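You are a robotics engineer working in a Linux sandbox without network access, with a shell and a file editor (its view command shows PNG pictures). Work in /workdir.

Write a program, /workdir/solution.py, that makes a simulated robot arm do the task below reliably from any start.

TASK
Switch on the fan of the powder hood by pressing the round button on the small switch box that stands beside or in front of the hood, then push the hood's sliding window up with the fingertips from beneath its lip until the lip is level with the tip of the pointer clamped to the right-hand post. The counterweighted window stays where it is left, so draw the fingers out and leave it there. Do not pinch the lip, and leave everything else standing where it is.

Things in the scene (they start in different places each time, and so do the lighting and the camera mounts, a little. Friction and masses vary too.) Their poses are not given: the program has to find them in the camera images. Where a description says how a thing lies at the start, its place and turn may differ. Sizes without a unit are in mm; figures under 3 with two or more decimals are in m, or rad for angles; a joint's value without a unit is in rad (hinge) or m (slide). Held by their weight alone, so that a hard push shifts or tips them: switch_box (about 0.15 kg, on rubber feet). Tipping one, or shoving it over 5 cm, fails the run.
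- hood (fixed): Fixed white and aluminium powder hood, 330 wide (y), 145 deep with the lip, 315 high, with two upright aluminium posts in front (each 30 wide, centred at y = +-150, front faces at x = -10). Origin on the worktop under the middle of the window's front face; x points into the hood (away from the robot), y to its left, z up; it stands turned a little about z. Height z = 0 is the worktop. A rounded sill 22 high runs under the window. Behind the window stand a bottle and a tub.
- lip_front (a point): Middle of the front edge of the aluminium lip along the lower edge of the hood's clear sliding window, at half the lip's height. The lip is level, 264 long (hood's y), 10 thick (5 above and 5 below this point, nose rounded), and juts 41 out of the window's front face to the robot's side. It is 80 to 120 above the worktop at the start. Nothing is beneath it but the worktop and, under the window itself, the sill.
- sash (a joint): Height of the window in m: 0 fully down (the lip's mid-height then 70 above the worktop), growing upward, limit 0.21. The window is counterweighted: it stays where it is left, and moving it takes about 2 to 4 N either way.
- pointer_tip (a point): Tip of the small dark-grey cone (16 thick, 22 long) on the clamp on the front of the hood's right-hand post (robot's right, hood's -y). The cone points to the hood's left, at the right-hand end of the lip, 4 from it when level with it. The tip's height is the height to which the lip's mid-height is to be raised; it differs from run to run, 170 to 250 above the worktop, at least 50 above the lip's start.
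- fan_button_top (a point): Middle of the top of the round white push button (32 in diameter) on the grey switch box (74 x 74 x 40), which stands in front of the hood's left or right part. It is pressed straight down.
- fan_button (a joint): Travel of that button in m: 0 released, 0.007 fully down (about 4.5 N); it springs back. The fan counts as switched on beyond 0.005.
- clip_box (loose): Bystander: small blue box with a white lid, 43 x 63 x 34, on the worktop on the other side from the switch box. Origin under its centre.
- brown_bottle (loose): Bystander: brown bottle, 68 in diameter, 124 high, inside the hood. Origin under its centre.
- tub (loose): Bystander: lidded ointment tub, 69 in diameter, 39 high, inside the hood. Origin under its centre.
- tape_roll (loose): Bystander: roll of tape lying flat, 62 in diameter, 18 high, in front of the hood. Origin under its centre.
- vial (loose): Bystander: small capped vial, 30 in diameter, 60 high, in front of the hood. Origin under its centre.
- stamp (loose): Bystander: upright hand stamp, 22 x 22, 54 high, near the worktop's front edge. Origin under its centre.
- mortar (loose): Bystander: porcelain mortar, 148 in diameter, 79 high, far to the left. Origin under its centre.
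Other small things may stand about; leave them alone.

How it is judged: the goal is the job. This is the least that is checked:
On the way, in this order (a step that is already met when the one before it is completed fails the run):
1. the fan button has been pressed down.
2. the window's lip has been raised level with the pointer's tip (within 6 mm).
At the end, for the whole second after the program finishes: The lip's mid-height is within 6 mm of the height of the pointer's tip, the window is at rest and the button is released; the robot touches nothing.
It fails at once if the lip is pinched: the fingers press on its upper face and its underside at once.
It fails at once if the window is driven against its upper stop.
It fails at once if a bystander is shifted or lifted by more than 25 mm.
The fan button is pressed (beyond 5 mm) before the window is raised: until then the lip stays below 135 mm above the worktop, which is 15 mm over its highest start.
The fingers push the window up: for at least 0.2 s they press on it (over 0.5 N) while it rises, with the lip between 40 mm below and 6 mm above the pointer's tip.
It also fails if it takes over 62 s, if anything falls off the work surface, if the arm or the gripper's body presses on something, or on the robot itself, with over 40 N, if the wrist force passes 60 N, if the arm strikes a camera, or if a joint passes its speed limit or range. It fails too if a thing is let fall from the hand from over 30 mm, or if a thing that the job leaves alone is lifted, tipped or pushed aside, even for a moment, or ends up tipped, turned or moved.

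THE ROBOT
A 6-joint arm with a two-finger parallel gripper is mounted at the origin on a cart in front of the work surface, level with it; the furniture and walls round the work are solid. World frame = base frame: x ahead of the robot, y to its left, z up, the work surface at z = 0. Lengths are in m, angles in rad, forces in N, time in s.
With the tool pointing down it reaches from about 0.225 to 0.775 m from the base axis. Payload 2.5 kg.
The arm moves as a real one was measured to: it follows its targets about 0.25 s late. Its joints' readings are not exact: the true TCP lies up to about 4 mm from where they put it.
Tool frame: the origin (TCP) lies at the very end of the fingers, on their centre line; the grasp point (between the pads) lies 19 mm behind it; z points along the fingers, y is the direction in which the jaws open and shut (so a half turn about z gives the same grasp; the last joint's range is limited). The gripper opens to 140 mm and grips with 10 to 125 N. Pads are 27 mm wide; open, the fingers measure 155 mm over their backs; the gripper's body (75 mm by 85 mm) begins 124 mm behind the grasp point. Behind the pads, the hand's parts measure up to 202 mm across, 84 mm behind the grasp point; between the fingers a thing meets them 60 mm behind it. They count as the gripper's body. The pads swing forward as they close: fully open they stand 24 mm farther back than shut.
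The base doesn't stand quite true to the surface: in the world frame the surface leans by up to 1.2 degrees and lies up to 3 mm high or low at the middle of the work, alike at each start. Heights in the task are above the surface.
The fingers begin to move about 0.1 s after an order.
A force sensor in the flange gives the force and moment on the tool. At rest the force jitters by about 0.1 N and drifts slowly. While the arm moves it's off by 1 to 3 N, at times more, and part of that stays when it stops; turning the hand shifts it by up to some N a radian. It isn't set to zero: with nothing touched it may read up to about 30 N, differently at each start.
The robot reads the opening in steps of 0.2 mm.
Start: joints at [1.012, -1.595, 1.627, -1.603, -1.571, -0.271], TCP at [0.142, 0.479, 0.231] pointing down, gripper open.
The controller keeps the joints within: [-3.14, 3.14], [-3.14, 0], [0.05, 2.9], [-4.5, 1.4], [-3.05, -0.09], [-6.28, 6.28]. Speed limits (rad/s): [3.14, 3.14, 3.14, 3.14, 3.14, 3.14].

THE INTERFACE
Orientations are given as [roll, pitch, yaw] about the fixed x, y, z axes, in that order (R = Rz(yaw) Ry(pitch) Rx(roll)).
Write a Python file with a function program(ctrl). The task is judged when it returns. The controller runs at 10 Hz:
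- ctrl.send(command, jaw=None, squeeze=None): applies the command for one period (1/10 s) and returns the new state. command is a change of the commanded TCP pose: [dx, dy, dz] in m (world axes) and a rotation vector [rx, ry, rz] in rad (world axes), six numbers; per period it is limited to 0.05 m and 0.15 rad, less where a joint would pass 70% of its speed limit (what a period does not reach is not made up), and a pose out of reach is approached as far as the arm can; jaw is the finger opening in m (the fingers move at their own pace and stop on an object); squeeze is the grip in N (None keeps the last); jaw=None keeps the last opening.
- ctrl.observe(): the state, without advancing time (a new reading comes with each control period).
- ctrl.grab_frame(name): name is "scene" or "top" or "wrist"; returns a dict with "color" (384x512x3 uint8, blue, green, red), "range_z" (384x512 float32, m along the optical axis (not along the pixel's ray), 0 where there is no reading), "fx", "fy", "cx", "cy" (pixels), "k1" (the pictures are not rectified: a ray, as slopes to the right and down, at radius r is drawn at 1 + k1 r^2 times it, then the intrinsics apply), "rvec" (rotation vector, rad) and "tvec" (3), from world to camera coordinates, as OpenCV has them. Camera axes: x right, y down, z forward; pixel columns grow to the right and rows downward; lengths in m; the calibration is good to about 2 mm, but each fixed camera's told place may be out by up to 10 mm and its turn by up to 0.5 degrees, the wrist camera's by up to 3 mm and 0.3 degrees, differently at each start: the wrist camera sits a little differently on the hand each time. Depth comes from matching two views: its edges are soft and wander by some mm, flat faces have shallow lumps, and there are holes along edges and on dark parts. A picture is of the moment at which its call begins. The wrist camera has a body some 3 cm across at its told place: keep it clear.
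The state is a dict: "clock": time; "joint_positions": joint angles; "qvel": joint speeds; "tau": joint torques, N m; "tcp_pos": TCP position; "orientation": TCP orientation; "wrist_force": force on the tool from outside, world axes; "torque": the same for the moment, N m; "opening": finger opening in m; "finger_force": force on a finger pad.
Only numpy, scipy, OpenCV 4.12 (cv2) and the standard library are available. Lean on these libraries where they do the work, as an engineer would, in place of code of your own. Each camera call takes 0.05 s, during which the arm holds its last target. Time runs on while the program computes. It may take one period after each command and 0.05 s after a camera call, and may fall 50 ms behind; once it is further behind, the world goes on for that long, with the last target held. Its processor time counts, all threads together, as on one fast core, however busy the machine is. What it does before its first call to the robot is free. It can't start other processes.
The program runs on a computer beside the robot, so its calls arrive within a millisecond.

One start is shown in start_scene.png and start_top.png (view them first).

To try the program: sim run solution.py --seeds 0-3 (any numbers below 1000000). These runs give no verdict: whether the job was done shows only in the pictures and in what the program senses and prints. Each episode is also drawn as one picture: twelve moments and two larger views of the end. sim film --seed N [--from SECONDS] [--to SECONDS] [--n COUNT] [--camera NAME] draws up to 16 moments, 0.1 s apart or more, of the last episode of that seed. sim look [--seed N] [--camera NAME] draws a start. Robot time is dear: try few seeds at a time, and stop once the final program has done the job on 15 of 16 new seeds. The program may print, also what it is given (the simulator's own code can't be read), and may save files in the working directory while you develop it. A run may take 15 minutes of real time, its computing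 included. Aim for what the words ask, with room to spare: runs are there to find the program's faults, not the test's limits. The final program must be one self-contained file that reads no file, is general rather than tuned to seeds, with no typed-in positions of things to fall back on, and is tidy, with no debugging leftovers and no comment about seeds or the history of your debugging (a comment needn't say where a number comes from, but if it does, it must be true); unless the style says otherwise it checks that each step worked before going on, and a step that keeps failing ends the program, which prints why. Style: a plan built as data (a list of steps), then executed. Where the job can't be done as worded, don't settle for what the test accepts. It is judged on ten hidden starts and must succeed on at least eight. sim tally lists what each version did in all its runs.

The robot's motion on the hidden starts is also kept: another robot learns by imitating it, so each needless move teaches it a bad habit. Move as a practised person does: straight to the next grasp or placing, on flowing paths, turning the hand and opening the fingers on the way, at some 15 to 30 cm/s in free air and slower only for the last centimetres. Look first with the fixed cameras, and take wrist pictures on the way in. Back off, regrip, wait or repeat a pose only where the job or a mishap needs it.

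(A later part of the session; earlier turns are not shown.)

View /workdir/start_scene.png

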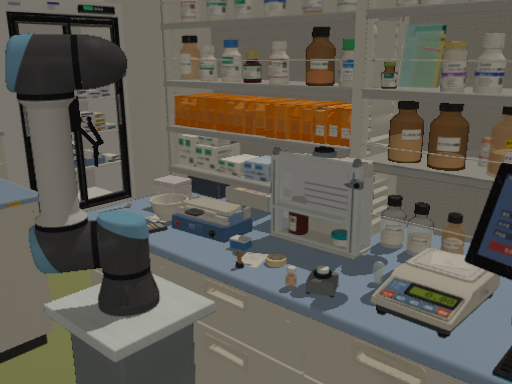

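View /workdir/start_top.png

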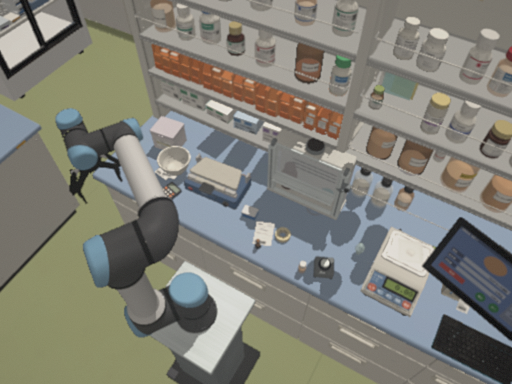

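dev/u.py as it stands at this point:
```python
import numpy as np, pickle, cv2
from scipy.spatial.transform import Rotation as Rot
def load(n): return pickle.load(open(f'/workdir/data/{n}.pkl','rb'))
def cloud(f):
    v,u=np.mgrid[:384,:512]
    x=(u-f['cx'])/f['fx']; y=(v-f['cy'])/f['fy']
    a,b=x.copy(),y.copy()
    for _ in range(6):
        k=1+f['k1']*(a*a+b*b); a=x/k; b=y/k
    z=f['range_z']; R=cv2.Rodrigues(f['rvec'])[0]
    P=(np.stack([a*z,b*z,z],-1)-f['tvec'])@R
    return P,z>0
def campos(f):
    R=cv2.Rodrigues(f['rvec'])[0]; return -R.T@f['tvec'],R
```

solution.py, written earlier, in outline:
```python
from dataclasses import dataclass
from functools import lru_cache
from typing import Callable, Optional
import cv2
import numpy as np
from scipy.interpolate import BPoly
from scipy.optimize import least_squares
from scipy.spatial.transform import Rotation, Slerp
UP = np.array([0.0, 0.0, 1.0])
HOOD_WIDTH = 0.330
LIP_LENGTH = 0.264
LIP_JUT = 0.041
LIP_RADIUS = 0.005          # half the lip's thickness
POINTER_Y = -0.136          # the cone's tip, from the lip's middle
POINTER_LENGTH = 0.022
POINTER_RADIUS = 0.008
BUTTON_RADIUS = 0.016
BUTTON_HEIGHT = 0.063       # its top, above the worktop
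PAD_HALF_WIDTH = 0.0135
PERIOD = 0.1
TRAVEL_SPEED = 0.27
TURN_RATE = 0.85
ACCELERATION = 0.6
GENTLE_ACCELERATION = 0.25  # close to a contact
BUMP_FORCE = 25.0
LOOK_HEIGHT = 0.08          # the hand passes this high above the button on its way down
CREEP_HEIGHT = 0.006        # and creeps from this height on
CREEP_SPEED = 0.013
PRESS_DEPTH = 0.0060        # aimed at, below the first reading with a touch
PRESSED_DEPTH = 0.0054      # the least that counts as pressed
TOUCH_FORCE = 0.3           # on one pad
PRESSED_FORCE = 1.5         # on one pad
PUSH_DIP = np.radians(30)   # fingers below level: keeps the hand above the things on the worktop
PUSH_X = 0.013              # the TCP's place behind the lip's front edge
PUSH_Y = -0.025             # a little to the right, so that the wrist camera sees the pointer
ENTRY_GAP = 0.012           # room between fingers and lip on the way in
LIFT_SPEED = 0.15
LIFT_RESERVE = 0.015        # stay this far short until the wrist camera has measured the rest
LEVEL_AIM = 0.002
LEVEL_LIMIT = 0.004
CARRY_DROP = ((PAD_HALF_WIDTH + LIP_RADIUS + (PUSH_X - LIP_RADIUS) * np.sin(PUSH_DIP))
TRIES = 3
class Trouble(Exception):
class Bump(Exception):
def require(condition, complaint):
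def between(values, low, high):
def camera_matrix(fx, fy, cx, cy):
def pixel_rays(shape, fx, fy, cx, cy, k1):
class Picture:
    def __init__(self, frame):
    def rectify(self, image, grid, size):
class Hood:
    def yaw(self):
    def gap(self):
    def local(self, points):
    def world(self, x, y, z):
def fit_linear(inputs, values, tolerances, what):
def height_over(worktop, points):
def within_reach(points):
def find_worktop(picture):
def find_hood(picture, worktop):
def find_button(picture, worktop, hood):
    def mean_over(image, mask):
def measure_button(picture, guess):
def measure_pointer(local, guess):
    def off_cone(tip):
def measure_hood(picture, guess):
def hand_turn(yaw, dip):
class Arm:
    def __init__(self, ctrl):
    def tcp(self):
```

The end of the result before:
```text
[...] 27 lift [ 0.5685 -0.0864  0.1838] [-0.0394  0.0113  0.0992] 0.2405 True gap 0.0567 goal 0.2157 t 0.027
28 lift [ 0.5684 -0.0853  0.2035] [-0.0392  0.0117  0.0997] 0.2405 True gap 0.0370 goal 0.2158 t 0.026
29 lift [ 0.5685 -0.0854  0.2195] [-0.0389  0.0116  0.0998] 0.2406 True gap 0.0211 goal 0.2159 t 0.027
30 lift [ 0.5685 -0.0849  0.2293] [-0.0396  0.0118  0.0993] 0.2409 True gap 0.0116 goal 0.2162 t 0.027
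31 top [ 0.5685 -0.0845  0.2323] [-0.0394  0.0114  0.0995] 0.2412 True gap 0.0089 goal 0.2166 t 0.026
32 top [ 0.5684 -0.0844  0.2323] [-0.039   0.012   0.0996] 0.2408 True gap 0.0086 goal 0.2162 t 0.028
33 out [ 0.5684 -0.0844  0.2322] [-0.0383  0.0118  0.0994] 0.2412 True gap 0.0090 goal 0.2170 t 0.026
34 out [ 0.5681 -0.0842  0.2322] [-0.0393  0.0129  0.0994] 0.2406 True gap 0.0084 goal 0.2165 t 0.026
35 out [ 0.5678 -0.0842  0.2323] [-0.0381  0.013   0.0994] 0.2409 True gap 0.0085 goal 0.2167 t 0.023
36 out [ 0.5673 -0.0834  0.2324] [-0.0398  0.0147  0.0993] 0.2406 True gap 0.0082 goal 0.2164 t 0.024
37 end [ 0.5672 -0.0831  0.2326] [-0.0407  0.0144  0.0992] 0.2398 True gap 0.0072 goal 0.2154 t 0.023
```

```bash
cd /workdir; cat > dev/ov.py <<'E'
import sys; sys.path[:0]=['dev','.']
import solution as S, numpy as np, cv2
def overlay(f,g,Z=7):
    K=S.camera_matrix(f['fx'],f['fy'],f['cx'],f['cy'])
    pr=lambda P: cv2.projectPoints(np.array([g.world(*p) for p in P]),f['rvec'],f['tvec'],K,np.array([f['k1'],0,0,0]))[0][:,0]
    a=np.linspace(0,6.283,40)
    tip=[0,S.POINTER_Y,g.gap]
    cone=pr([tip]+[[.008*np.cos(t),S.POINTER_Y-.022,g.gap+.008*np.sin(t)] for t in a])
    nose=pr([[.005+.005*np.cos(t),y,.005*np.sin(t)] for t in a for y in(-.132,-.1)])
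    c=np.clip(cone[0].astype(int),[30,22],[512-38,384-22]); o=c-[30,22]
    im=cv2.resize(f['color'][o[1]:o[1]+44,o[0]:o[0]+68],None,fx=Z,fy=Z,interpolation=cv2.INTER_CUBIC)
    for P in cone,nose:
        cv2.polylines(im,[cv2.convexHull(np.round((P-o+.5)*Z-.5).astype(np.int32))],True,(0,0,255),1)
    return im
if __name__=='__main__':
    from u import load
    ls=S.least_squares
    def spy(*a,**k):
        r=ls(*a,**k); print(np.round(r.x*1000,1),len(r.fun),round(np.median(abs(r.fun))*1000,2),r.nfev); return r
    S.least_squares=spy
    rows=[]
    for n in ['e0','e1']:
        L=load(n); p=S.Picture(L['top']); w=S.find_worktop(p); h=S.find_hood(p,w); r=[]
        for k in [15,29,31,37]:
            f=L['f'][k][2]; g=S.measure_hood(S.Picture(f),h); g=S.measure_hood(S.Picture(f),g); print(g.axes.as_euler('xyz'));r.append(overlay(f,g))
        rows.append(np.hstack(r))
    cv2.imwrite('pics/a.png',np.vstack(rows))
E
python3 dev/ov.py
cat > dev/dry.py <<'E'
import sys,itertools; sys.path[:0]=['dev','.']
import solution as S, numpy as np, kin
from scipy.spatial.transform import Rotation as Rot
np.set_printoptions(precision=3,suppress=True,linewidth=190)
class Fake:
    def __init__(s,hood,b):
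        s.p=np.array([.1419,.4794,.2312]); s.R=Rot.from_matrix(kin.R0); s.hist=[(s.p.copy(),s.R)]*3; s.a=s.p.copy(); s.aR=s.R; s.h=hood; s.b=b; s.f=0; s.log=[]; s.tag=''; s.lipz=hood.lip[2]
    def observe(s): return dict(tcp_pos=s.a.copy(),orientation=s.aR.as_euler('xyz'),wrist_force=np.zeros(3),finger_force=s.f,opening=0.)
    def send(s,c,**k):
        assert np.linalg.norm(c[:3])<.05 and np.linalg.norm(c[3:])<.15
        s.p=s.p+c[:3]; s.R=Rot.from_rotvec(c[3:])*s.R; s.hist.append((s.p.copy(),s.R))
        d=.65*s.hist[-2][0]+.35*s.hist[-3][0]; s.a=s.a+.5*(d-s.a)
        s.aR=Rot.from_rotvec(.5*(Rot.concatenate([s.hist[-2][1],s.hist[-3][1]]).mean([.65,.35])*s.aR.inv()).as_rotvec())*s.aR
        s.f=0
        if np.hypot(*(s.a-s.b)[:2])<.02 and s.a[2]<s.b[2]: s.f=.62+220*(s.b[2]-s.a[2])
        l=s.h.local(s.a); u=s.h.axes.inv().apply(s.aR.apply([0,0,1])); n=s.h.axes.inv().apply(s.aR.apply([1,0,0]))
        r=np.array([.005,l[1],s.lipz-s.h.lip[2]])-l
        gap=np.hypot(max(r@u,0),max(abs(r@n)-.0135,0))-.005
        if gap<1e-4: s.lipz-=gap/n[2]; s.f=1
        s.log.append((s.tag,s.p.copy(),s.R,s.a.copy(),gap,s.aR)); return s.observe()
def run(hx,hy,yaw,lip,ptr,bx,by,err,verbose=False):
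    ax=Rot.from_euler('z',yaw); hood=S.Hood(np.array([hx,hy,lip])+ax.apply([-.041,0,0]),ax,ptr); b=np.array([hx,hy,.063])+ax.apply([bx,by,0])
    c=Fake(hood,b); job=S.Job(S.Arm(c)); job.hood=S.Hood(hood.lip+err,ax,ptr+err[2]); job.button=b+err
    S.Arm.look=lambda *a:None
    S.measure_button=lambda p,g:(verbose and print('look button',c.a-b),b+[0,0,.002])[1]
    S.measure_hood=lambda p,g:(verbose and print('look hood',hood.local(c.a),c.lipz,np.degrees(c.aR.as_euler('xyz')[1])+90),S.Hood(np.r_[hood.lip[:2],c.lipz],ax,ptr,True))[1]
    for st in S.PLAN[1:]:
        c.tag=st.name.split()[0]; assert S.carry_out(st,job)
    q=kin.q0; Q=[]
    for tag,p,R,a,gap,aR in c.log:
        q,_=kin.ik(p,R.as_matrix(),q); Q.append(q)
    Q=np.array(Q); A=np.array([l[3] for l in c.log]); tags=np.array([l[0] for l in c.log]); G=np.array([l[4] for l in c.log])
    V=np.linalg.norm(np.diff(A,axis=0),axis=1)*10
    if verbose:
        for l,v,q in zip(c.log[1:],V,Q[1:]): print(l[0],l[3],hood.local(l[3]),'v %.3f gap %.4f dip %.0f'%(v,l[4],np.degrees(l[5].as_euler('xyz')[1])+90),q)
    sw=(tags=='swing')|(tags=='slip'); loc=hood.local(A)
    print(np.array([hx,hy,yaw,lip,bx,by]),'T %.1f q3 %.2f q4 %.2f q5 %.2f qv %.2f'%(len(Q)/10,Q[:,2].max(),Q[:,3].min(),Q[:,4].max(),abs(np.diff(Q,axis=0)).max()*10/3.14),'gap %.4f'%G[sw].min(),'press %.4f'%(b[2]-A[(tags=='press')|((tags=='swing')&(loc[:,0]<-.1)),2].min()),'err %.4f'%(c.lipz-ptr),'zmin %.3f'%A[sw,2].min())
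if __name__=='__main__':
    run(.6,-.15,0,.09,.2,-.21,-.24,np.array([.005,.01,.005]),True)
    for hx,(hy,yaw),(lip,ptr),(bx,by) in itertools.product([.56,.63],[(-.05,.14),(-.05,-.14),(-.27,.14),(-.27,-.14)],[(.08,.25),(.12,.17)],[(-.23,-.2),(-.16,.3)]):
        run(hx,hy,yaw,lip,ptr,bx,by,np.random.uniform(-.012,.012,3))
E
python3 dev/dry.py
```

View /workdir/pics/a.png

```text
[  -1.5 -138.   126.4] 369 0.56 11
[  -1.5 -137.3  126.4] 404 0.56 11
[-0.03553365  0.00426806 -0.08074468]
[  -0.9 -137.4   21.7] 336 0.46 11
[  -1.2 -136.6   21.7] 378 0.46 11
[-0.03719014  0.00445405 -0.08359489]
[  -0.7 -136.8    8.5] 330 0.46 6
[  -1.1 -135.6    8.4] 362 0.48 10
[-0.0367932   0.00375468 -0.08389062]
[  -1.  -137.1    7.8] 185 0.51 13
[  -1.6 -136.2    7.6] 200 0.49 11
[-0.03884091  0.00416513 -0.08348985]
[  -0.9 -136.7  122.2] 392 0.47 13
[  -0.9 -136.5  121.9] 403 0.47 12
[-0.03807334  0.00825976  0.10221279]
[  -0.7 -135.3   21.1] 464 0.47 10
[  -0.9 -134.7   20.9] 479 0.47 11
[-0.03886742  0.00746311  0.10000481]
[  -0.7 -137.     8.9] 369 0.48 9
[  -1.2 -136.6    8.7] 382 0.49 12
[-0.03945864  0.00722908  0.10015999]
[  -0.5 -135.3    7.2] 208 0.5 12
[  -1.2 -135.     7.2] 223 0.5 19
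[-0.04001843  0.00640882  0.09970405]
look button [0.012 0.048 0.119]
look hood [-0.074 -0.043  0.043] 0.09 51.330069748516486
look hood [ 0.013 -0.025  0.011] 0.10996218787911204 30.006016066292723
look hood [ 0.013 -0.025  0.1  ] 0.11995022797398962 30.00000293753233
Could not raise the lip to the pointer: the lip is -80.0 mm from the pointer's height.
look hood [ 0.013 -0.025  0.1  ] 0.11995022797398962 30.00000293753233
Could not raise the lip to the pointer: the lip is -80.0 mm from the pointer's height.
look hood [ 0.013 -0.025  0.1  ] 0.11995022797398962 30.00000293753233
Could not raise the lip to the pointer: the lip is -80.0 mm from the pointer's height.
Traceback (most recent call last):
  File "/workdir/dev/dry.py", line 39, in <module>
    run(.6,-.15,0,.09,.2,-.21,-.24,np.array([.005,.01,.005]),True)
    ~~~^^^^^^^^^^^^^^^^^^^^^^^^^^^^^^^^^^^^^^^^^^^^^^^^^^^^^^^^^^^
  File "/workdir/dev/dry.py", line 28, in run
    c.tag=st.name.split()[0]; assert S.carry_out(st,job)
                                     ~~~~~~~~~~~^^^^^^^^
AssertionError
```

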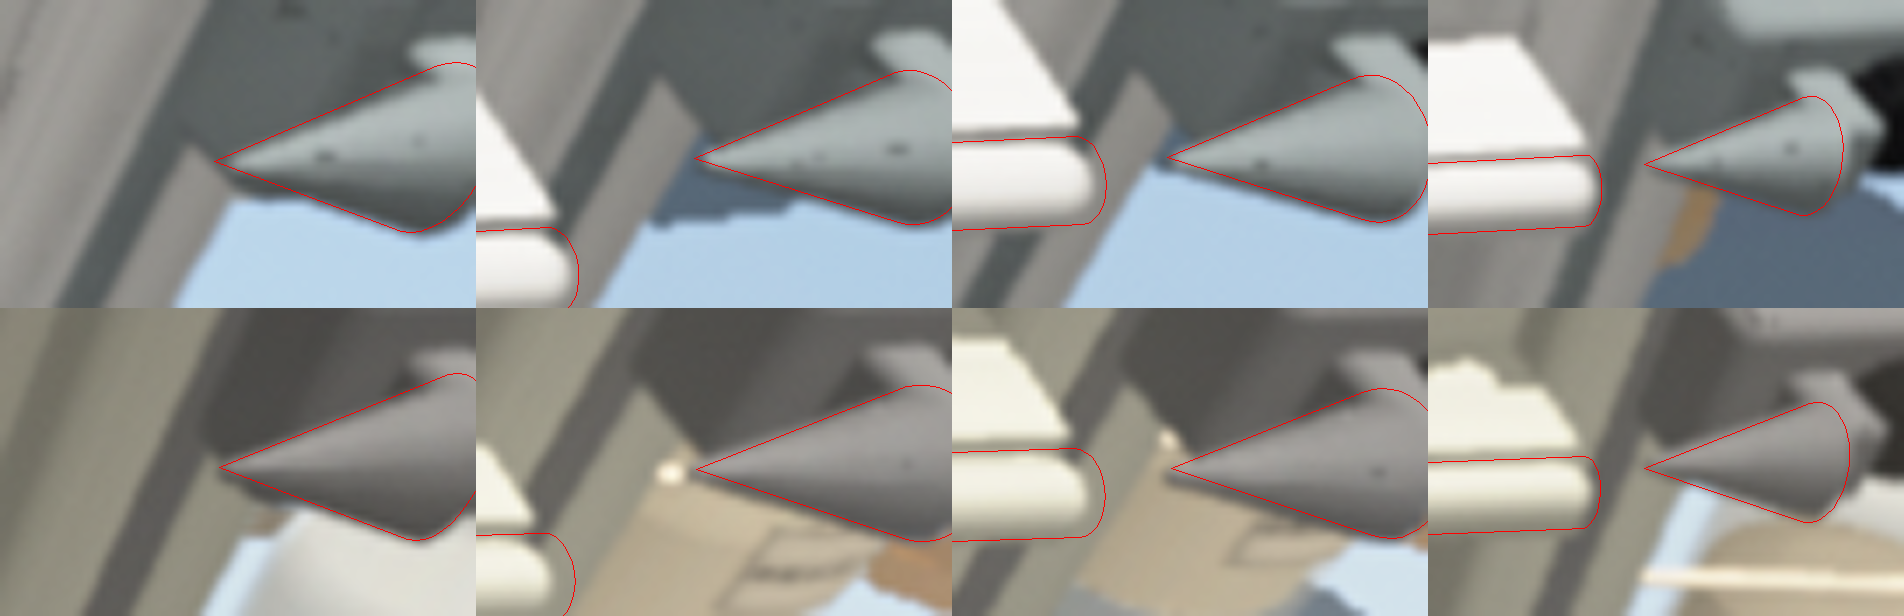

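```bash
cd /workdir; python3 - <<'E'
s=open('dev/dry.py').read()
s=s.replace("        if gap<1e-4:","        if s.tag=='raise': gap=r@n-.0185\n        if gap<1e-4:")
open('dev/dry.py','w').write(s)
E
python3 dev/dry.py
```

```text
look button [0.012 0.048 0.119]
look hood [-0.074 -0.043  0.043] 0.09 51.330069748516486
look hood [ 0.013 -0.025  0.011] 0.1269080589980074 30.006016066292723
look hood [ 0.013 -0.025  0.05 ] 0.16612328176590827 30.000752008286568
look hood [ 0.013 -0.025  0.076] 0.19199863498225309 30.000094001035798
look hood [ 0.013 -0.025  0.084] 0.1994915243007425 30.00000587506471
look hood [-0.048 -0.025  0.078] 0.19974679854722416 30.00000000573734
reach [0.143 0.478 0.231] [-0.416  0.628  0.141] v 0.022 gap 0.1722 dip 90 [ 0.976 -1.616  1.647 -1.602 -1.571 -0.283]
reach [0.148 0.473 0.231] [-0.411  0.623  0.141] v 0.060 gap 0.1734 dip 90 [ 0.94  -1.636  1.666 -1.601 -1.571 -0.296]
reach [0.155 0.466 0.231] [-0.404  0.616  0.141] v 0.107 gap 0.1756 dip 90 [ 0.89  -1.662  1.69  -1.599 -1.571 -0.314]
reach [0.166 0.454 0.231] [-0.393  0.604  0.141] v 0.159 gap 0.1786 dip 90 [ 0.831 -1.69   1.715 -1.595 -1.571 -0.337]
reach [0.179 0.438 0.231] [-0.38   0.588  0.141] v 0.206 gap 0.1822 dip 90 [ 0.771 -1.718  1.738 -1.591 -1.571 -0.362]
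reach [0.194 0.42  0.231] [-0.365  0.57   0.141] v 0.236 gap 0.1859 dip 90 [ 0.709 -1.743  1.759 -1.587 -1.571 -0.388]
reach [0.21  0.401 0.231] [-0.349  0.551  0.141] v 0.250 gap 0.1892 dip 90 [ 0.645 -1.768  1.779 -1.582 -1.571 -0.417]
reach [0.226 0.38  0.231] [-0.333  0.53   0.141] v 0.258 gap 0.1921 dip 90 [ 0.579 -1.79   1.796 -1.577 -1.571 -0.447]
reach [0.241 0.359 0.231] [-0.318  0.509  0.141] v 0.262 gap 0.1944 dip 90 [ 0.512 -1.811  1.812 -1.572 -1.571 -0.478]
reach [0.256 0.337 0.231] [-0.303  0.487  0.141] v 0.263 gap 0.1961 dip 90 [ 0.443 -1.83   1.826 -1.567 -1.571 -0.511]
reach [0.27  0.315 0.231] [-0.289  0.465  0.141] v 0.264 gap 0.1973 dip 90 [ 0.374 -1.846  1.837 -1.562 -1.571 -0.545]
reach [0.284 0.292 0.231] [-0.275  0.442  0.141] v 0.265 gap 0.1980 dip 90 [ 0.303 -1.86   1.847 -1.558 -1.571 -0.58 ]
reach [0.297 0.269 0.231] [-0.262  0.419  0.141] v 0.265 gap 0.1982 dip 90 [ 0.232 -1.872  1.856 -1.555 -1.571 -0.615]
reach [0.309 0.246 0.231] [-0.25   0.396  0.141] v 0.265 gap 0.1980 dip 90 [ 0.161 -1.881  1.862 -1.552 -1.571 -0.65 ]
reach [0.321 0.222 0.231] [-0.238  0.372  0.141] v 0.265 gap 0.1975 dip 90 [ 0.09  -1.887  1.867 -1.551 -1.571 -0.686]
reach [0.332 0.198 0.231] [-0.227  0.348  0.141] v 0.265 gap 0.1967 dip 90 [ 0.02  -1.89   1.87  -1.55  -1.571 -0.72 ]
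reach [0.342 0.173 0.231] [-0.217  0.323  0.141] v 0.265 gap 0.1956 dip 90 [-0.05  -1.891  1.871 -1.551 -1.571 -0.754]
reach [0.352 0.149 0.23 ] [-0.207  0.299  0.14 ] v 0.265 gap 0.1944 dip 90 [-0.118 -1.889  1.871 -1.553 -1.571 -0.787]
reach [0.361 0.124 0.23 ] [-0.198  0.274  0.14 ] v 0.265 gap 0.1930 dip 90 [-0.185 -1.883  1.868 -1.556 -1.571 -0.819]
reach [0.369 0.099 0.23 ] [-0.19   0.249  0.14 ] v 0.265 gap 0.1915 dip 90 [-0.251 -1.875  1.865 -1.56  -1.571 -0.848]
reach [0.376 0.073 0.229] [-0.183  0.223  0.139] v 0.265 gap 0.1900 dip 90 [-0.314 -1.865  1.859 -1.565 -1.571 -0.876]
reach [0.383 0.047 0.229] [-0.176  0.197  0.139] v 0.265 gap 0.1884 dip 90 [-0.375 -1.851  1.852 -1.571 -1.571 -0.902]
reach [0.389 0.022 0.228] [-0.17   0.172  0.138] v 0.265 gap 0.1869 dip 90 [-0.435 -1.835  1.843 -1.579 -1.571 -0.925]
reach [ 0.395 -0.004  0.227] [-0.164  0.146  0.137] v 0.265 gap 0.1854 dip 90 [-0.491 -1.817  1.833 -1.587 -1.571 -0.946]
reach [ 0.399 -0.03   0.226] [-0.16   0.12   0.136] v 0.265 gap 0.1839 dip 90 [-0.546 -1.797  1.821 -1.595 -1.571 -0.965]
reach [ 0.403 -0.057  0.225] [-0.156  0.093  0.135] v 0.265 gap 0.1825 dip 90 [-0.598 -1.774  1.808 -1.605 -1.571 -0.981]
reach [ 0.406 -0.083  0.224] [-0.153  0.067  0.134] v 0.265 gap 0.1812 dip 90 [-0.648 -1.749  1.793 -1.615 -1.571 -0.995]
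reach [ 0.409 -0.109  0.222] [-0.15   0.041  0.132] v 0.265 gap 0.1800 dip 90 [-0.695 -1.723  1.777 -1.625 -1.571 -1.007]
reach [ 0.411 -0.136  0.22 ] [-0.148  0.014  0.13 ] v 0.265 gap 0.1789 dip 90 [-0.741 -1.695  1.76  -1.636 -1.571 -1.017]
reach [ 0.412 -0.162  0.218] [-0.147 -0.012  0.128] v 0.265 gap 0.1779 dip 90 [-0.785 -1.666  1.742 -1.647 -1.571 -1.025]
reach [ 0.413 -0.188  0.216] [-0.146 -0.038  0.126] v 0.265 gap 0.1770 dip 90 [-0.826 -1.635  1.723 -1.659 -1.571 -1.031]
reach [ 0.413 -0.215  0.213] [-0.146 -0.065  0.123] v 0.265 gap 0.1761 dip 90 [-0.866 -1.603  1.704 -1.672 -1.571 -1.035]
reach [ 0.412 -0.241  0.209] [-0.147 -0.091  0.119] v 0.265 gap 0.1752 dip 90 [-0.904 -1.57   1.686 -1.687 -1.571 -1.037]
reach [ 0.41  -0.267  0.205] [-0.149 -0.117  0.115] v 0.265 gap 0.1743 dip 90 [-0.94  -1.536  1.67  -1.705 -1.571 -1.038]
reach [ 0.408 -0.293  0.199] [-0.151 -0.143  0.109] v 0.265 gap 0.1733 dip 90 [-0.973 -1.502  1.66  -1.728 -1.571 -1.035]
reach [ 0.405 -0.318  0.192] [-0.154 -0.168  0.102] v 0.264 gap 0.1719 dip 90 [-1.001 -1.47   1.663 -1.764 -1.571 -1.029]
reach [ 0.402 -0.342  0.182] [-0.157 -0.192  0.092] v 0.259 gap 0.1696 dip 90 [-1.012 -1.451  1.69  -1.81  -1.571 -1.012]
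press [ 0.399 -0.359  0.168] [-0.16  -0.209  0.078] v 0.227 gap 0.1657 dip 90 [-1.02  -1.435  1.715 -1.851 -1.571 -1.02 ]
press [ 0.396 -0.371  0.153] [-0.163 -0.221  0.063] v 0.197 gap 0.1615 dip 90 [-1.025 -1.423  1.74  -1.888 -1.571 -1.025]
press [ 0.394 -0.379  0.137] [-0.165 -0.229  0.047] v 0.174 gap 0.1583 dip 90 [-1.028 -1.412  1.763 -1.921 -1.571 -1.028]
press [ 0.393 -0.384  0.123] [-0.166 -0.234  0.033] v 0.153 gap 0.1563 dip 90 [-1.029 -1.403  1.781 -1.949 -1.571 -1.029]
press [ 0.392 -0.387  0.11 ] [-0.167 -0.237  0.02 ] v 0.134 gap 0.1552 dip 90 [-1.029 -1.395  1.796 -1.972 -1.571 -1.029]
press [ 0.391 -0.388  0.099] [-0.168 -0.238  0.009] v 0.114 gap 0.1549 dip 90 [-1.029 -1.389  1.806 -1.989 -1.571 -1.029]
press [ 0.39  -0.389  0.089] [-0.169 -0.239 -0.001] v 0.093 gap 0.1551 dip 90 [-1.029 -1.384  1.813 -2.    -1.571 -1.029]
press [ 0.39  -0.39   0.082] [-0.169 -0.24  -0.008] v 0.073 gap 0.1553 dip 90 [-1.029 -1.382  1.817 -2.006 -1.571 -1.029]
press [ 0.39  -0.39   0.077] [-0.169 -0.24  -0.013] v 0.051 gap 0.1554 dip 90 [-1.029 -1.38   1.819 -2.009 -1.571 -1.029]
press [ 0.39  -0.39   0.074] [-0.169 -0.24  -0.016] v 0.034 gap 0.1554 dip 90 [-1.029 -1.379  1.821 -2.013 -1.571 -1.029]
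press [ 0.39  -0.39   0.071] [-0.169 -0.24  -0.019] v 0.023 gap 0.1555 dip 90 [-1.029 -1.378  1.823 -2.016 -1.571 -1.029]
press [ 0.39  -0.39   0.069] [-0.169 -0.24  -0.021] v 0.018 gap 0.1555 dip 90 [-1.029 -1.376  1.825 -2.019 -1.571 -1.029]
press [ 0.39  -0.39   0.068] [-0.169 -0.24  -0.022] v 0.016 gap 0.1555 dip 90 [-1.029 -1.375  1.827 -2.023 -1.571 -1.029]
press [ 0.39  -0.39   0.066] [-0.169 -0.24  -0.024] v 0.014 gap 0.1555 dip 90 [-1.029 -1.374  1.829 -2.026 -1.571 -1.029]
press [ 0.39  -0.39   0.065] [-0.169 -0.24  -0.025] v 0.014 gap 0.1555 dip 90 [-1.029 -1.372  1.831 -2.029 -1.571 -1.029]
press [ 0.39  -0.39   0.064] [-0.169 -0.24  -0.026] v 0.013 gap 0.1555 dip 90 [-1.029 -1.371  1.833 -2.033 -1.571 -1.029]
press [ 0.39  -0.39   0.062] [-0.169 -0.24  -0.028] v 0.013 gap 0.1555 dip 90 [-1.029 -1.369  1.835 -2.036 -1.571 -1.029]
press [ 0.39  -0.39   0.061] [-0.169 -0.24  -0.029] v 0.013 gap 0.1555 dip 90 [-1.029 -1.366  1.839 -2.044 -1.571 -1.029]
press [ 0.39  -0.39   0.059] [-0.169 -0.24  -0.031] v 0.018 gap 0.1555 dip 90 [-1.029 -1.366  1.839 -2.044 -1.571 -1.029]
press [ 0.39  -0.39   0.058] [-0.169 -0.24  -0.032] v 0.014 gap 0.1555 dip 90 [-1.029 -1.366  1.839 -2.044 -1.571 -1.029]
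press [ 0.39  -0.39   0.057] [-0.169 -0.24  -0.033] v 0.007 gap 0.1555 dip 90 [-1.029 -1.366  1.839 -2.044 -1.571 -1.029]
press [ 0.39  -0.39   0.057] [-0.169 -0.24  -0.033] v 0.004 gap 0.1555 dip 90 [-1.029 -1.366  1.839 -2.044 -1.571 -1.029]
swing [ 0.39  -0.39   0.057] [-0.169 -0.24  -0.033] v 0.002 gap 0.1555 dip 90 [-1.035 -1.376  1.841 -2.041 -1.562 -1.035]
swing [ 0.39  -0.39   0.058] [-0.169 -0.24  -0.032] v 0.012 gap 0.1556 dip 90 [-1.046 -1.398  1.846 -2.036 -1.542 -1.046]
swing [ 0.39  -0.39   0.062] [-0.169 -0.24  -0.028] v 0.043 gap 0.1557 dip 89 [-1.061 -1.434  1.857 -2.028 -1.509 -1.06 ]
swing [ 0.391 -0.388  0.07 ] [-0.168 -0.238 -0.02 ] v 0.084 gap 0.1553 dip 88 [-1.075 -1.484  1.878 -2.023 -1.465 -1.072]
swing [ 0.393 -0.383  0.082] [-0.166 -0.233 -0.008] v 0.129 gap 0.1531 dip 86 [-1.085 -1.546  1.917 -2.028 -1.409 -1.078]
swing [ 0.396 -0.374  0.096] [-0.163 -0.224  0.006] v 0.174 gap 0.1494 dip 83 [-1.09  -1.608  1.966 -2.046 -1.352 -1.077]
swing [ 0.402 -0.359  0.11 ] [-0.157 -0.209  0.02 ] v 0.208 gap 0.1453 dip 80 [-1.091 -1.667  2.023 -2.074 -1.295 -1.071]
swing [ 0.409 -0.341  0.122] [-0.15  -0.191  0.032] v 0.227 gap 0.1407 dip 77 [-1.09  -1.723  2.085 -2.114 -1.239 -1.059]
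swing [ 0.418 -0.321  0.131] [-0.141 -0.171  0.041] v 0.237 gap 0.1355 dip 73 [-1.085 -1.774  2.151 -2.164 -1.184 -1.042]
swing [ 0.427 -0.3    0.138] [-0.132 -0.15   0.048] v 0.243 gap 0.1296 dip 70 [-1.077 -1.819  2.22  -2.228 -1.13  -1.019]
swing [ 0.437 -0.278  0.142] [-0.122 -0.128  0.052] v 0.246 gap 0.1228 dip 66 [-1.064 -1.854  2.291 -2.31  -1.079 -0.988]
swing [ 0.448 -0.255  0.144] [-0.111 -0.105  0.054] v 0.248 gap 0.1149 dip 62 [-1.047 -1.875  2.365 -2.415 -1.032 -0.948]
swing [ 0.46  -0.233  0.143] [-0.099 -0.083  0.053] v 0.249 gap 0.1056 dip 59 [-1.024 -1.869  2.44  -2.554 -0.989 -0.899]
swing [ 0.472 -0.212  0.14 ] [-0.087 -0.062  0.05 ] v 0.249 gap 0.0942 dip 55 [-1.001 -1.825  2.506 -2.724 -0.953 -0.848]
swing [ 0.485 -0.193  0.133] [-0.074 -0.043  0.043] v 0.238 gap 0.0806 dip 51 [-0.993 -1.751  2.55  -2.884 -0.924 -0.817]
slip [ 0.498 -0.18   0.124] [-0.061 -0.03   0.034] v 0.206 gap 0.0657 dip 48 [-0.997 -1.652  2.59  -3.063 -0.887 -0.795]
slip [ 0.509 -0.172  0.112] [-0.05  -0.022  0.022] v 0.178 gap 0.0506 dip 45 [-1.006 -1.54   2.616 -3.236 -0.85  -0.779]
slip [ 0.519 -0.169  0.1  ] [-0.04  -0.019  0.01 ] v 0.162 gap 0.0361 dip 42 [-1.011 -1.43   2.627 -3.392 -0.82  -0.759]
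slip [ 0.528 -0.169  0.088] [-0.031 -0.019 -0.002] v 0.150 gap 0.0236 dip 40 [-1.012 -1.332  2.627 -3.523 -0.797 -0.736]
slip [ 0.537 -0.17   0.078] [-0.022 -0.02  -0.012] v 0.136 gap 0.0142 dip 37 [-1.008 -1.252  2.62  -3.627 -0.782 -0.711]
slip [ 0.545 -0.172  0.069] [-0.014 -0.022 -0.021] v 0.118 gap 0.0101 dip 35 [-1.002 -1.193  2.609 -3.704 -0.772 -0.688]
slip [ 0.552 -0.173  0.063] [-0.007 -0.023 -0.027] v 0.099 gap 0.0108 dip 34 [-0.996 -1.154  2.6   -3.756 -0.766 -0.669]
slip [ 0.559 -0.174  0.058] [-0.    -0.024 -0.032] v 0.080 gap 0.0111 dip 32 [-0.992 -1.131  2.593 -3.787 -0.763 -0.656]
slip [ 0.564 -0.174  0.055] [ 0.005 -0.024 -0.035] v 0.060 gap 0.0110 dip 31 [-0.99  -1.121  2.59  -3.8   -0.761 -0.651]
raise [ 0.568 -0.175  0.054] [ 0.009 -0.025 -0.036] v 0.041 gap 0.0107 dip 31 [-0.99  -1.132  2.59  -3.789 -0.761 -0.651]
raise [ 0.57  -0.175  0.054] [ 0.011 -0.025 -0.036] v 0.021 gap 0.0098 dip 30 [-0.99  -1.155  2.59  -3.767 -0.761 -0.651]
raise [ 0.571 -0.175  0.056] [ 0.012 -0.025 -0.034] v 0.023 gap 0.0076 dip 30 [-0.99  -1.188  2.59  -3.733 -0.761 -0.651]
raise [ 0.571 -0.175  0.06 ] [ 0.012 -0.025 -0.03 ] v 0.044 gap 0.0037 dip 30 [-0.99  -1.232  2.588 -3.687 -0.761 -0.651]
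raise [ 0.572 -0.175  0.067] [ 0.013 -0.025 -0.023] v 0.067 gap -0.0023 dip 30 [-0.99  -1.286  2.585 -3.63  -0.761 -0.651]
raise [ 0.572 -0.175  0.076] [ 0.013 -0.025 -0.014] v 0.092 gap -0.0080 dip 30 [-0.99  -1.35   2.579 -3.56  -0.761 -0.651]
raise [ 0.572 -0.175  0.088] [ 0.013 -0.025 -0.002] v 0.117 gap -0.0101 dip 30 [-0.99  -1.411  2.57  -3.49  -0.761 -0.651]
raise [ 0.572 -0.175  0.101] [ 0.013 -0.025  0.011] v 0.133 gap -0.0116 dip 30 [-0.99  -1.461  2.56  -3.431 -0.761 -0.651]
raise [ 0.572 -0.175  0.114] [ 0.013 -0.025  0.024] v 0.135 gap -0.0117 dip 30 [-0.99  -1.51   2.549 -3.37  -0.761 -0.651]
raise [ 0.572 -0.175  0.128] [ 0.013 -0.025  0.038] v 0.133 gap -0.0115 dip 30 [-0.99  -1.548  2.539 -3.321 -0.761 -0.651]
raise [ 0.572 -0.175  0.14 ] [ 0.013 -0.025  0.05 ] v 0.124 gap -0.0108 dip 30 [-0.99  -1.576  2.53  -3.284 -0.761 -0.651]
raise [ 0.572 -0.175  0.151] [ 0.013 -0.025  0.061] v 0.108 gap -0.0093 dip 30 [-0.99  -1.595  2.523 -3.259 -0.761 -0.651]
raise [ 0.572 -0.175  0.16 ] [ 0.013 -0.025  0.07 ] v 0.087 gap -0.0075 dip 30 [-0.99  -1.606  2.52  -3.245 -0.761 -0.651]
raise [ 0.572 -0.175  0.166] [ 0.013 -0.025  0.076] v 0.064 gap -0.0055 dip 30 [-0.99  -1.607  2.519 -3.243 -0.761 -0.651]
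raise [ 0.572 -0.175  0.17 ] [ 0.013 -0.025  0.08 ] v 0.039 gap -0.0034 dip 30 [-0.99  -1.607  2.519 -3.243 -0.761 -0.651]
raise [ 0.572 -0.175  0.172] [ 0.013 -0.025  0.082] v 0.020 gap -0.0018 dip 30 [-0.99  -1.607  2.519 -3.243 -0.761 -0.651]
raise [ 0.572 -0.175  0.173] [ 0.013 -0.025  0.083] v 0.010 gap -0.0009 dip 30 [-0.99  -1.607  2.519 -3.243 -0.761 -0.651]
raise [ 0.572 -0.175  0.174] [ 0.013 -0.025  0.084] v 0.005 gap -0.0004 dip 30 [-0.99  -1.607  2.519 -3.243 -0.761 -0.651]
draw [ 0.572 -0.175  0.174] [ 0.013 -0.025  0.084] v 0.003 gap -0.0002 dip 30 [-0.998 -1.616  2.526 -3.235 -0.756 -0.66 ]
draw [ 0.571 -0.175  0.174] [ 0.012 -0.025  0.084] v 0.010 gap 0.0005 dip 30 [-1.021 -1.639  2.545 -3.213 -0.74  -0.684]
draw [ 0.567 -0.175  0.173] [ 0.008 -0.025  0.083] v 0.035 gap 0.0025 dip 30 [-1.059 -1.679  2.574 -3.169 -0.715 -0.728]
draw [ 0.56  -0.175  0.173] [ 0.001 -0.025  0.083] v 0.073 gap 0.0067 dip 30 [-1.113 -1.737  2.61  -3.097 -0.681 -0.793]
draw [ 0.549 -0.175  0.172] [-0.01  -0.025  0.082] v 0.112 gap 0.0133 dip 30 [-1.158 -1.789  2.636 -3.025 -0.655 -0.851]
draw [ 0.537 -0.175  0.17 ] [-0.022 -0.025  0.08 ] v 0.126 gap 0.0221 dip 30 [-1.187 -1.825  2.651 -2.973 -0.638 -0.891]
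draw [ 0.526 -0.175  0.169] [-0.033 -0.025  0.079] v 0.110 gap 0.0318 dip 30 [-1.199 -1.839  2.657 -2.951 -0.632 -0.908]
draw [ 0.518 -0.175  0.168] [-0.041 -0.025  0.078] v 0.079 gap 0.0390 dip 30 [-1.199 -1.839  2.657 -2.951 -0.632 -0.908]
draw [ 0.513 -0.175  0.168] [-0.046 -0.025  0.078] v 0.045 gap 0.0432 dip 30 [-1.199 -1.839  2.657 -2.951 -0.632 -0.908]
draw [ 0.511 -0.175  0.168] [-0.048 -0.025  0.078] v 0.022 gap 0.0453 dip 30 [-1.199 -1.839  2.657 -2.951 -0.632 -0.908]
[ 0.6  -0.15  0.    0.09 -0.21 -0.24] T 11.2 q3 2.66 q4 -3.80 q5 -0.63 qv 0.57 gap 0.0101 press 0.0064 err -0.0003 zmin 0.055
[ 0.56 -0.05  0.14  0.08 -0.23 -0.2 ] T 10.9 q3 2.80 q4 -3.87 q5 -0.54 qv 0.71 gap 0.0117 press 0.0064 err -0.0003 zmin 0.045
[ 0.56 -0.05  0.14  0.08 -0.16  0.3 ] T 9.7 q3 2.79 q4 -3.87 q5 -0.54 qv 0.65 gap 0.0084 press 0.0064 err -0.0003 zmin 0.046
[ 0.56 -0.05  0.14  0.12 -0.23 -0.2 ] T 10.0 q3 2.79 q4 -3.60 q5 -0.54 qv 0.67 gap 0.0119 press 0.0064 err -0.0002 zmin 0.057
[ 0.56 -0.05  0.14  0.12 -0.16  0.3 ] T 8.8 q3 2.79 q4 -3.60 q5 -0.54 qv 0.65 gap 0.0113 press 0.0064 err -0.0002 zmin 0.057
[ 0.56 -0.05 -0.14  0.08 -0.23 -0.2 ] T 10.7 q3 2.88 q4 -4.39 q5 -0.86 qv 1.00 gap 0.0113 press 0.0064 err -0.0003 zmin 0.046
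[ 0.56 -0.05 -0.14  0.08 -0.16  0.3 ] T 9.7 q3 2.87 q4 -4.39 q5 -0.86 qv 0.95 gap 0.0118 press 0.0064 err -0.0003 zmin 0.045
[ 0.56 -0.05 -0.14  0.12 -0.23 -0.2 ] T 10.0 q3 2.95 q4 -4.11 q5 -0.86 qv 0.80 gap 0.0112 press 0.0064 err -0.0002 zmin 0.057
[ 0.56 -0.05 -0.14  0.12 -0.16  0.3 ] T 9.1 q3 2.95 q4 -4.11 q5 -0.86 qv 0.75 gap 0.0114 press 0.0065 err -0.0002 zmin 0.057
[ 0.56 -0.27  0.14  0.08 -0.23 -0.2 ] T 11.8 q3 2.40 q4 -3.04 q5 -0.52 qv 0.35 gap 0.0110 press 0.0064 err -0.0003 zmin 0.046
[ 0.56 -0.27  0.14  0.08 -0.16  0.3 ] T 10.3 q3 2.40 q4 -3.04 q5 -0.52 qv 0.32 gap 0.0096 press 0.0064 err -0.0003 zmin 0.046
[ 0.56 -0.27  0.14  0.12 -0.23 -0.2 ] T 11.0 q3 2.38 q4 -2.90 q5 -0.52 qv 0.32 gap 0.0120 press 0.0064 err -0.0002 zmin 0.057
[ 0.56 -0.27  0.14  0.12 -0.16  0.3 ] T 9.4 q3 2.38 q4 -2.90 q5 -0.52 qv 0.32 gap 0.0119 press 0.0064 err -0.0002 zmin 0.057
[ 0.56 -0.27 -0.14  0.08 -0.23 -0.2 ] T 11.5 q3 2.59 q4 -3.72 q5 -0.59 qv 0.57 gap 0.0113 press 0.0065 err -0.0003 zmin 0.045
[ 0.56 -0.27 -0.14  0.08 -0.16  0.3 ] T 10.2 q3 2.59 q4 -3.72 q5 -0.59 qv 0.53 gap 0.0117 press 0.0064 err -0.0003 zmin 0.045
[ 0.56 -0.27 -0.14  0.12 -0.23 -0.2 ] T 10.8 q3 2.65 q4 -3.55 q5 -0.59 qv 0.54 gap 0.0091 press 0.0064 err -0.0002 zmin 0.057
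[ 0.56 -0.27 -0.14  0.12 -0.16  0.3 ] T 9.4 q3 2.65 q4 -3.55 q5 -0.59 qv 0.50 gap 0.0118 press 0.0064 err -0.0002 zmin 0.057
[ 0.63 -0.05  0.14  0.08 -0.23 -0.2 ] T 11.1 q3 2.59 q4 -3.88 q5 -0.68 qv 0.62 gap 0.0084 press 0.0064 err -0.0003 zmin 0.046
[ 0.63 -0.05  0.14  0.08 -0.16  0.3 ] T 9.7 q3 2.60 q4 -3.88 q5 -0.68 qv 0.60 gap 0.0095 press 0.0065 err -0.0003 zmin 0.046
[ 0.63 -0.05  0.14  0.12 -0.23 -0.2 ] T 10.3 q3 2.68 q4 -3.71 q5 -0.68 qv 0.57 gap 0.0116 press 0.0065 err -0.0002 zmin 0.057
[ 0.63 -0.05  0.14  0.12 -0.16  0.3 ] T 8.9 q3 2.68 q4 -3.71 q5 -0.68 qv 0.54 gap 0.0121 press 0.0064 err -0.0002 zmin 0.057
[ 0.63 -0.05 -0.14  0.08 -0.23 -0.2 ] T 10.7 q3 2.67 q4 -4.16 q5 -1.12 qv 0.75 gap 0.0113 press 0.0064 err -0.0003 zmin 0.046
[ 0.63 -0.05 -0.14  0.08 -0.16  0.3 ] T 10.0 q3 2.65 q4 -4.16 q5 -1.12 qv 0.64 gap 0.0112 press 0.0065 err -0.0003 zmin 0.045
[ 0.63 -0.05 -0.14  0.12 -0.23 -0.2 ] T 10.0 q3 2.75 q4 -3.99 q5 -1.12 qv 0.66 gap 0.0110 press 0.0064 err -0.0002 zmin 0.057
[ 0.63 -0.05 -0.14  0.12 -0.16  0.3 ] T 9.0 q3 2.75 q4 -3.99 q5 -1.12 qv 0.66 gap 0.0116 press 0.0064 err -0.0002 zmin 0.057
[ 0.63 -0.27  0.14  0.08 -0.23 -0.2 ] T 11.9 q3 2.28 q4 -3.25 q5 -0.55 qv 0.41 gap 0.0117 press 0.0065 err -0.0003 zmin 0.045
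[ 0.63 -0.27  0.14  0.08 -0.16  0.3 ] T 10.5 q3 2.26 q4 -3.25 q5 -0.55 qv 0.35 gap 0.0114 press 0.0065 err -0.0003 zmin 0.045
[ 0.63 -0.27  0.14  0.12 -0.23 -0.2 ] T 11.2 q3 2.30 q4 -3.13 q5 -0.55 qv 0.37 gap 0.0112 press 0.0065 err -0.0002 zmin 0.057
[ 0.63 -0.27  0.14  0.12 -0.16  0.3 ] T 9.5 q3 2.30 q4 -3.13 q5 -0.55 qv 0.34 gap 0.0119 press 0.0064 err -0.0002 zmin 0.057
[ 0.63 -0.27 -0.14  0.08 -0.23 -0.2 ] T 11.6 q3 2.45 q4 -3.76 q5 -0.72 qv 0.56 gap 0.0112 press 0.0065 err -0.0003 zmin 0.045
[ 0.63 -0.27 -0.14  0.08 -0.16  0.3 ] T 10.4 q3 2.43 q4 -3.76 q5 -0.72 qv 0.53 gap 0.0101 press 0.0065 err -0.0003 zmin 0.046
[ 0.63 -0.27 -0.14  0.12 -0.23 -0.2 ] T 10.7 q3 2.52 q4 -3.63 q5 -0.72 qv 0.53 gap 0.0120 press 0.0064 err -0.0002 zmin 0.057
[ 0.63 -0.27 -0.14  0.12 -0.16  0.3 ] T 9.5 q3 2.52 q4 -3.63 q5 -0.72 qv 0.52 gap 0.0121 press 0.0064 err -0.0002 zmin 0.057
```

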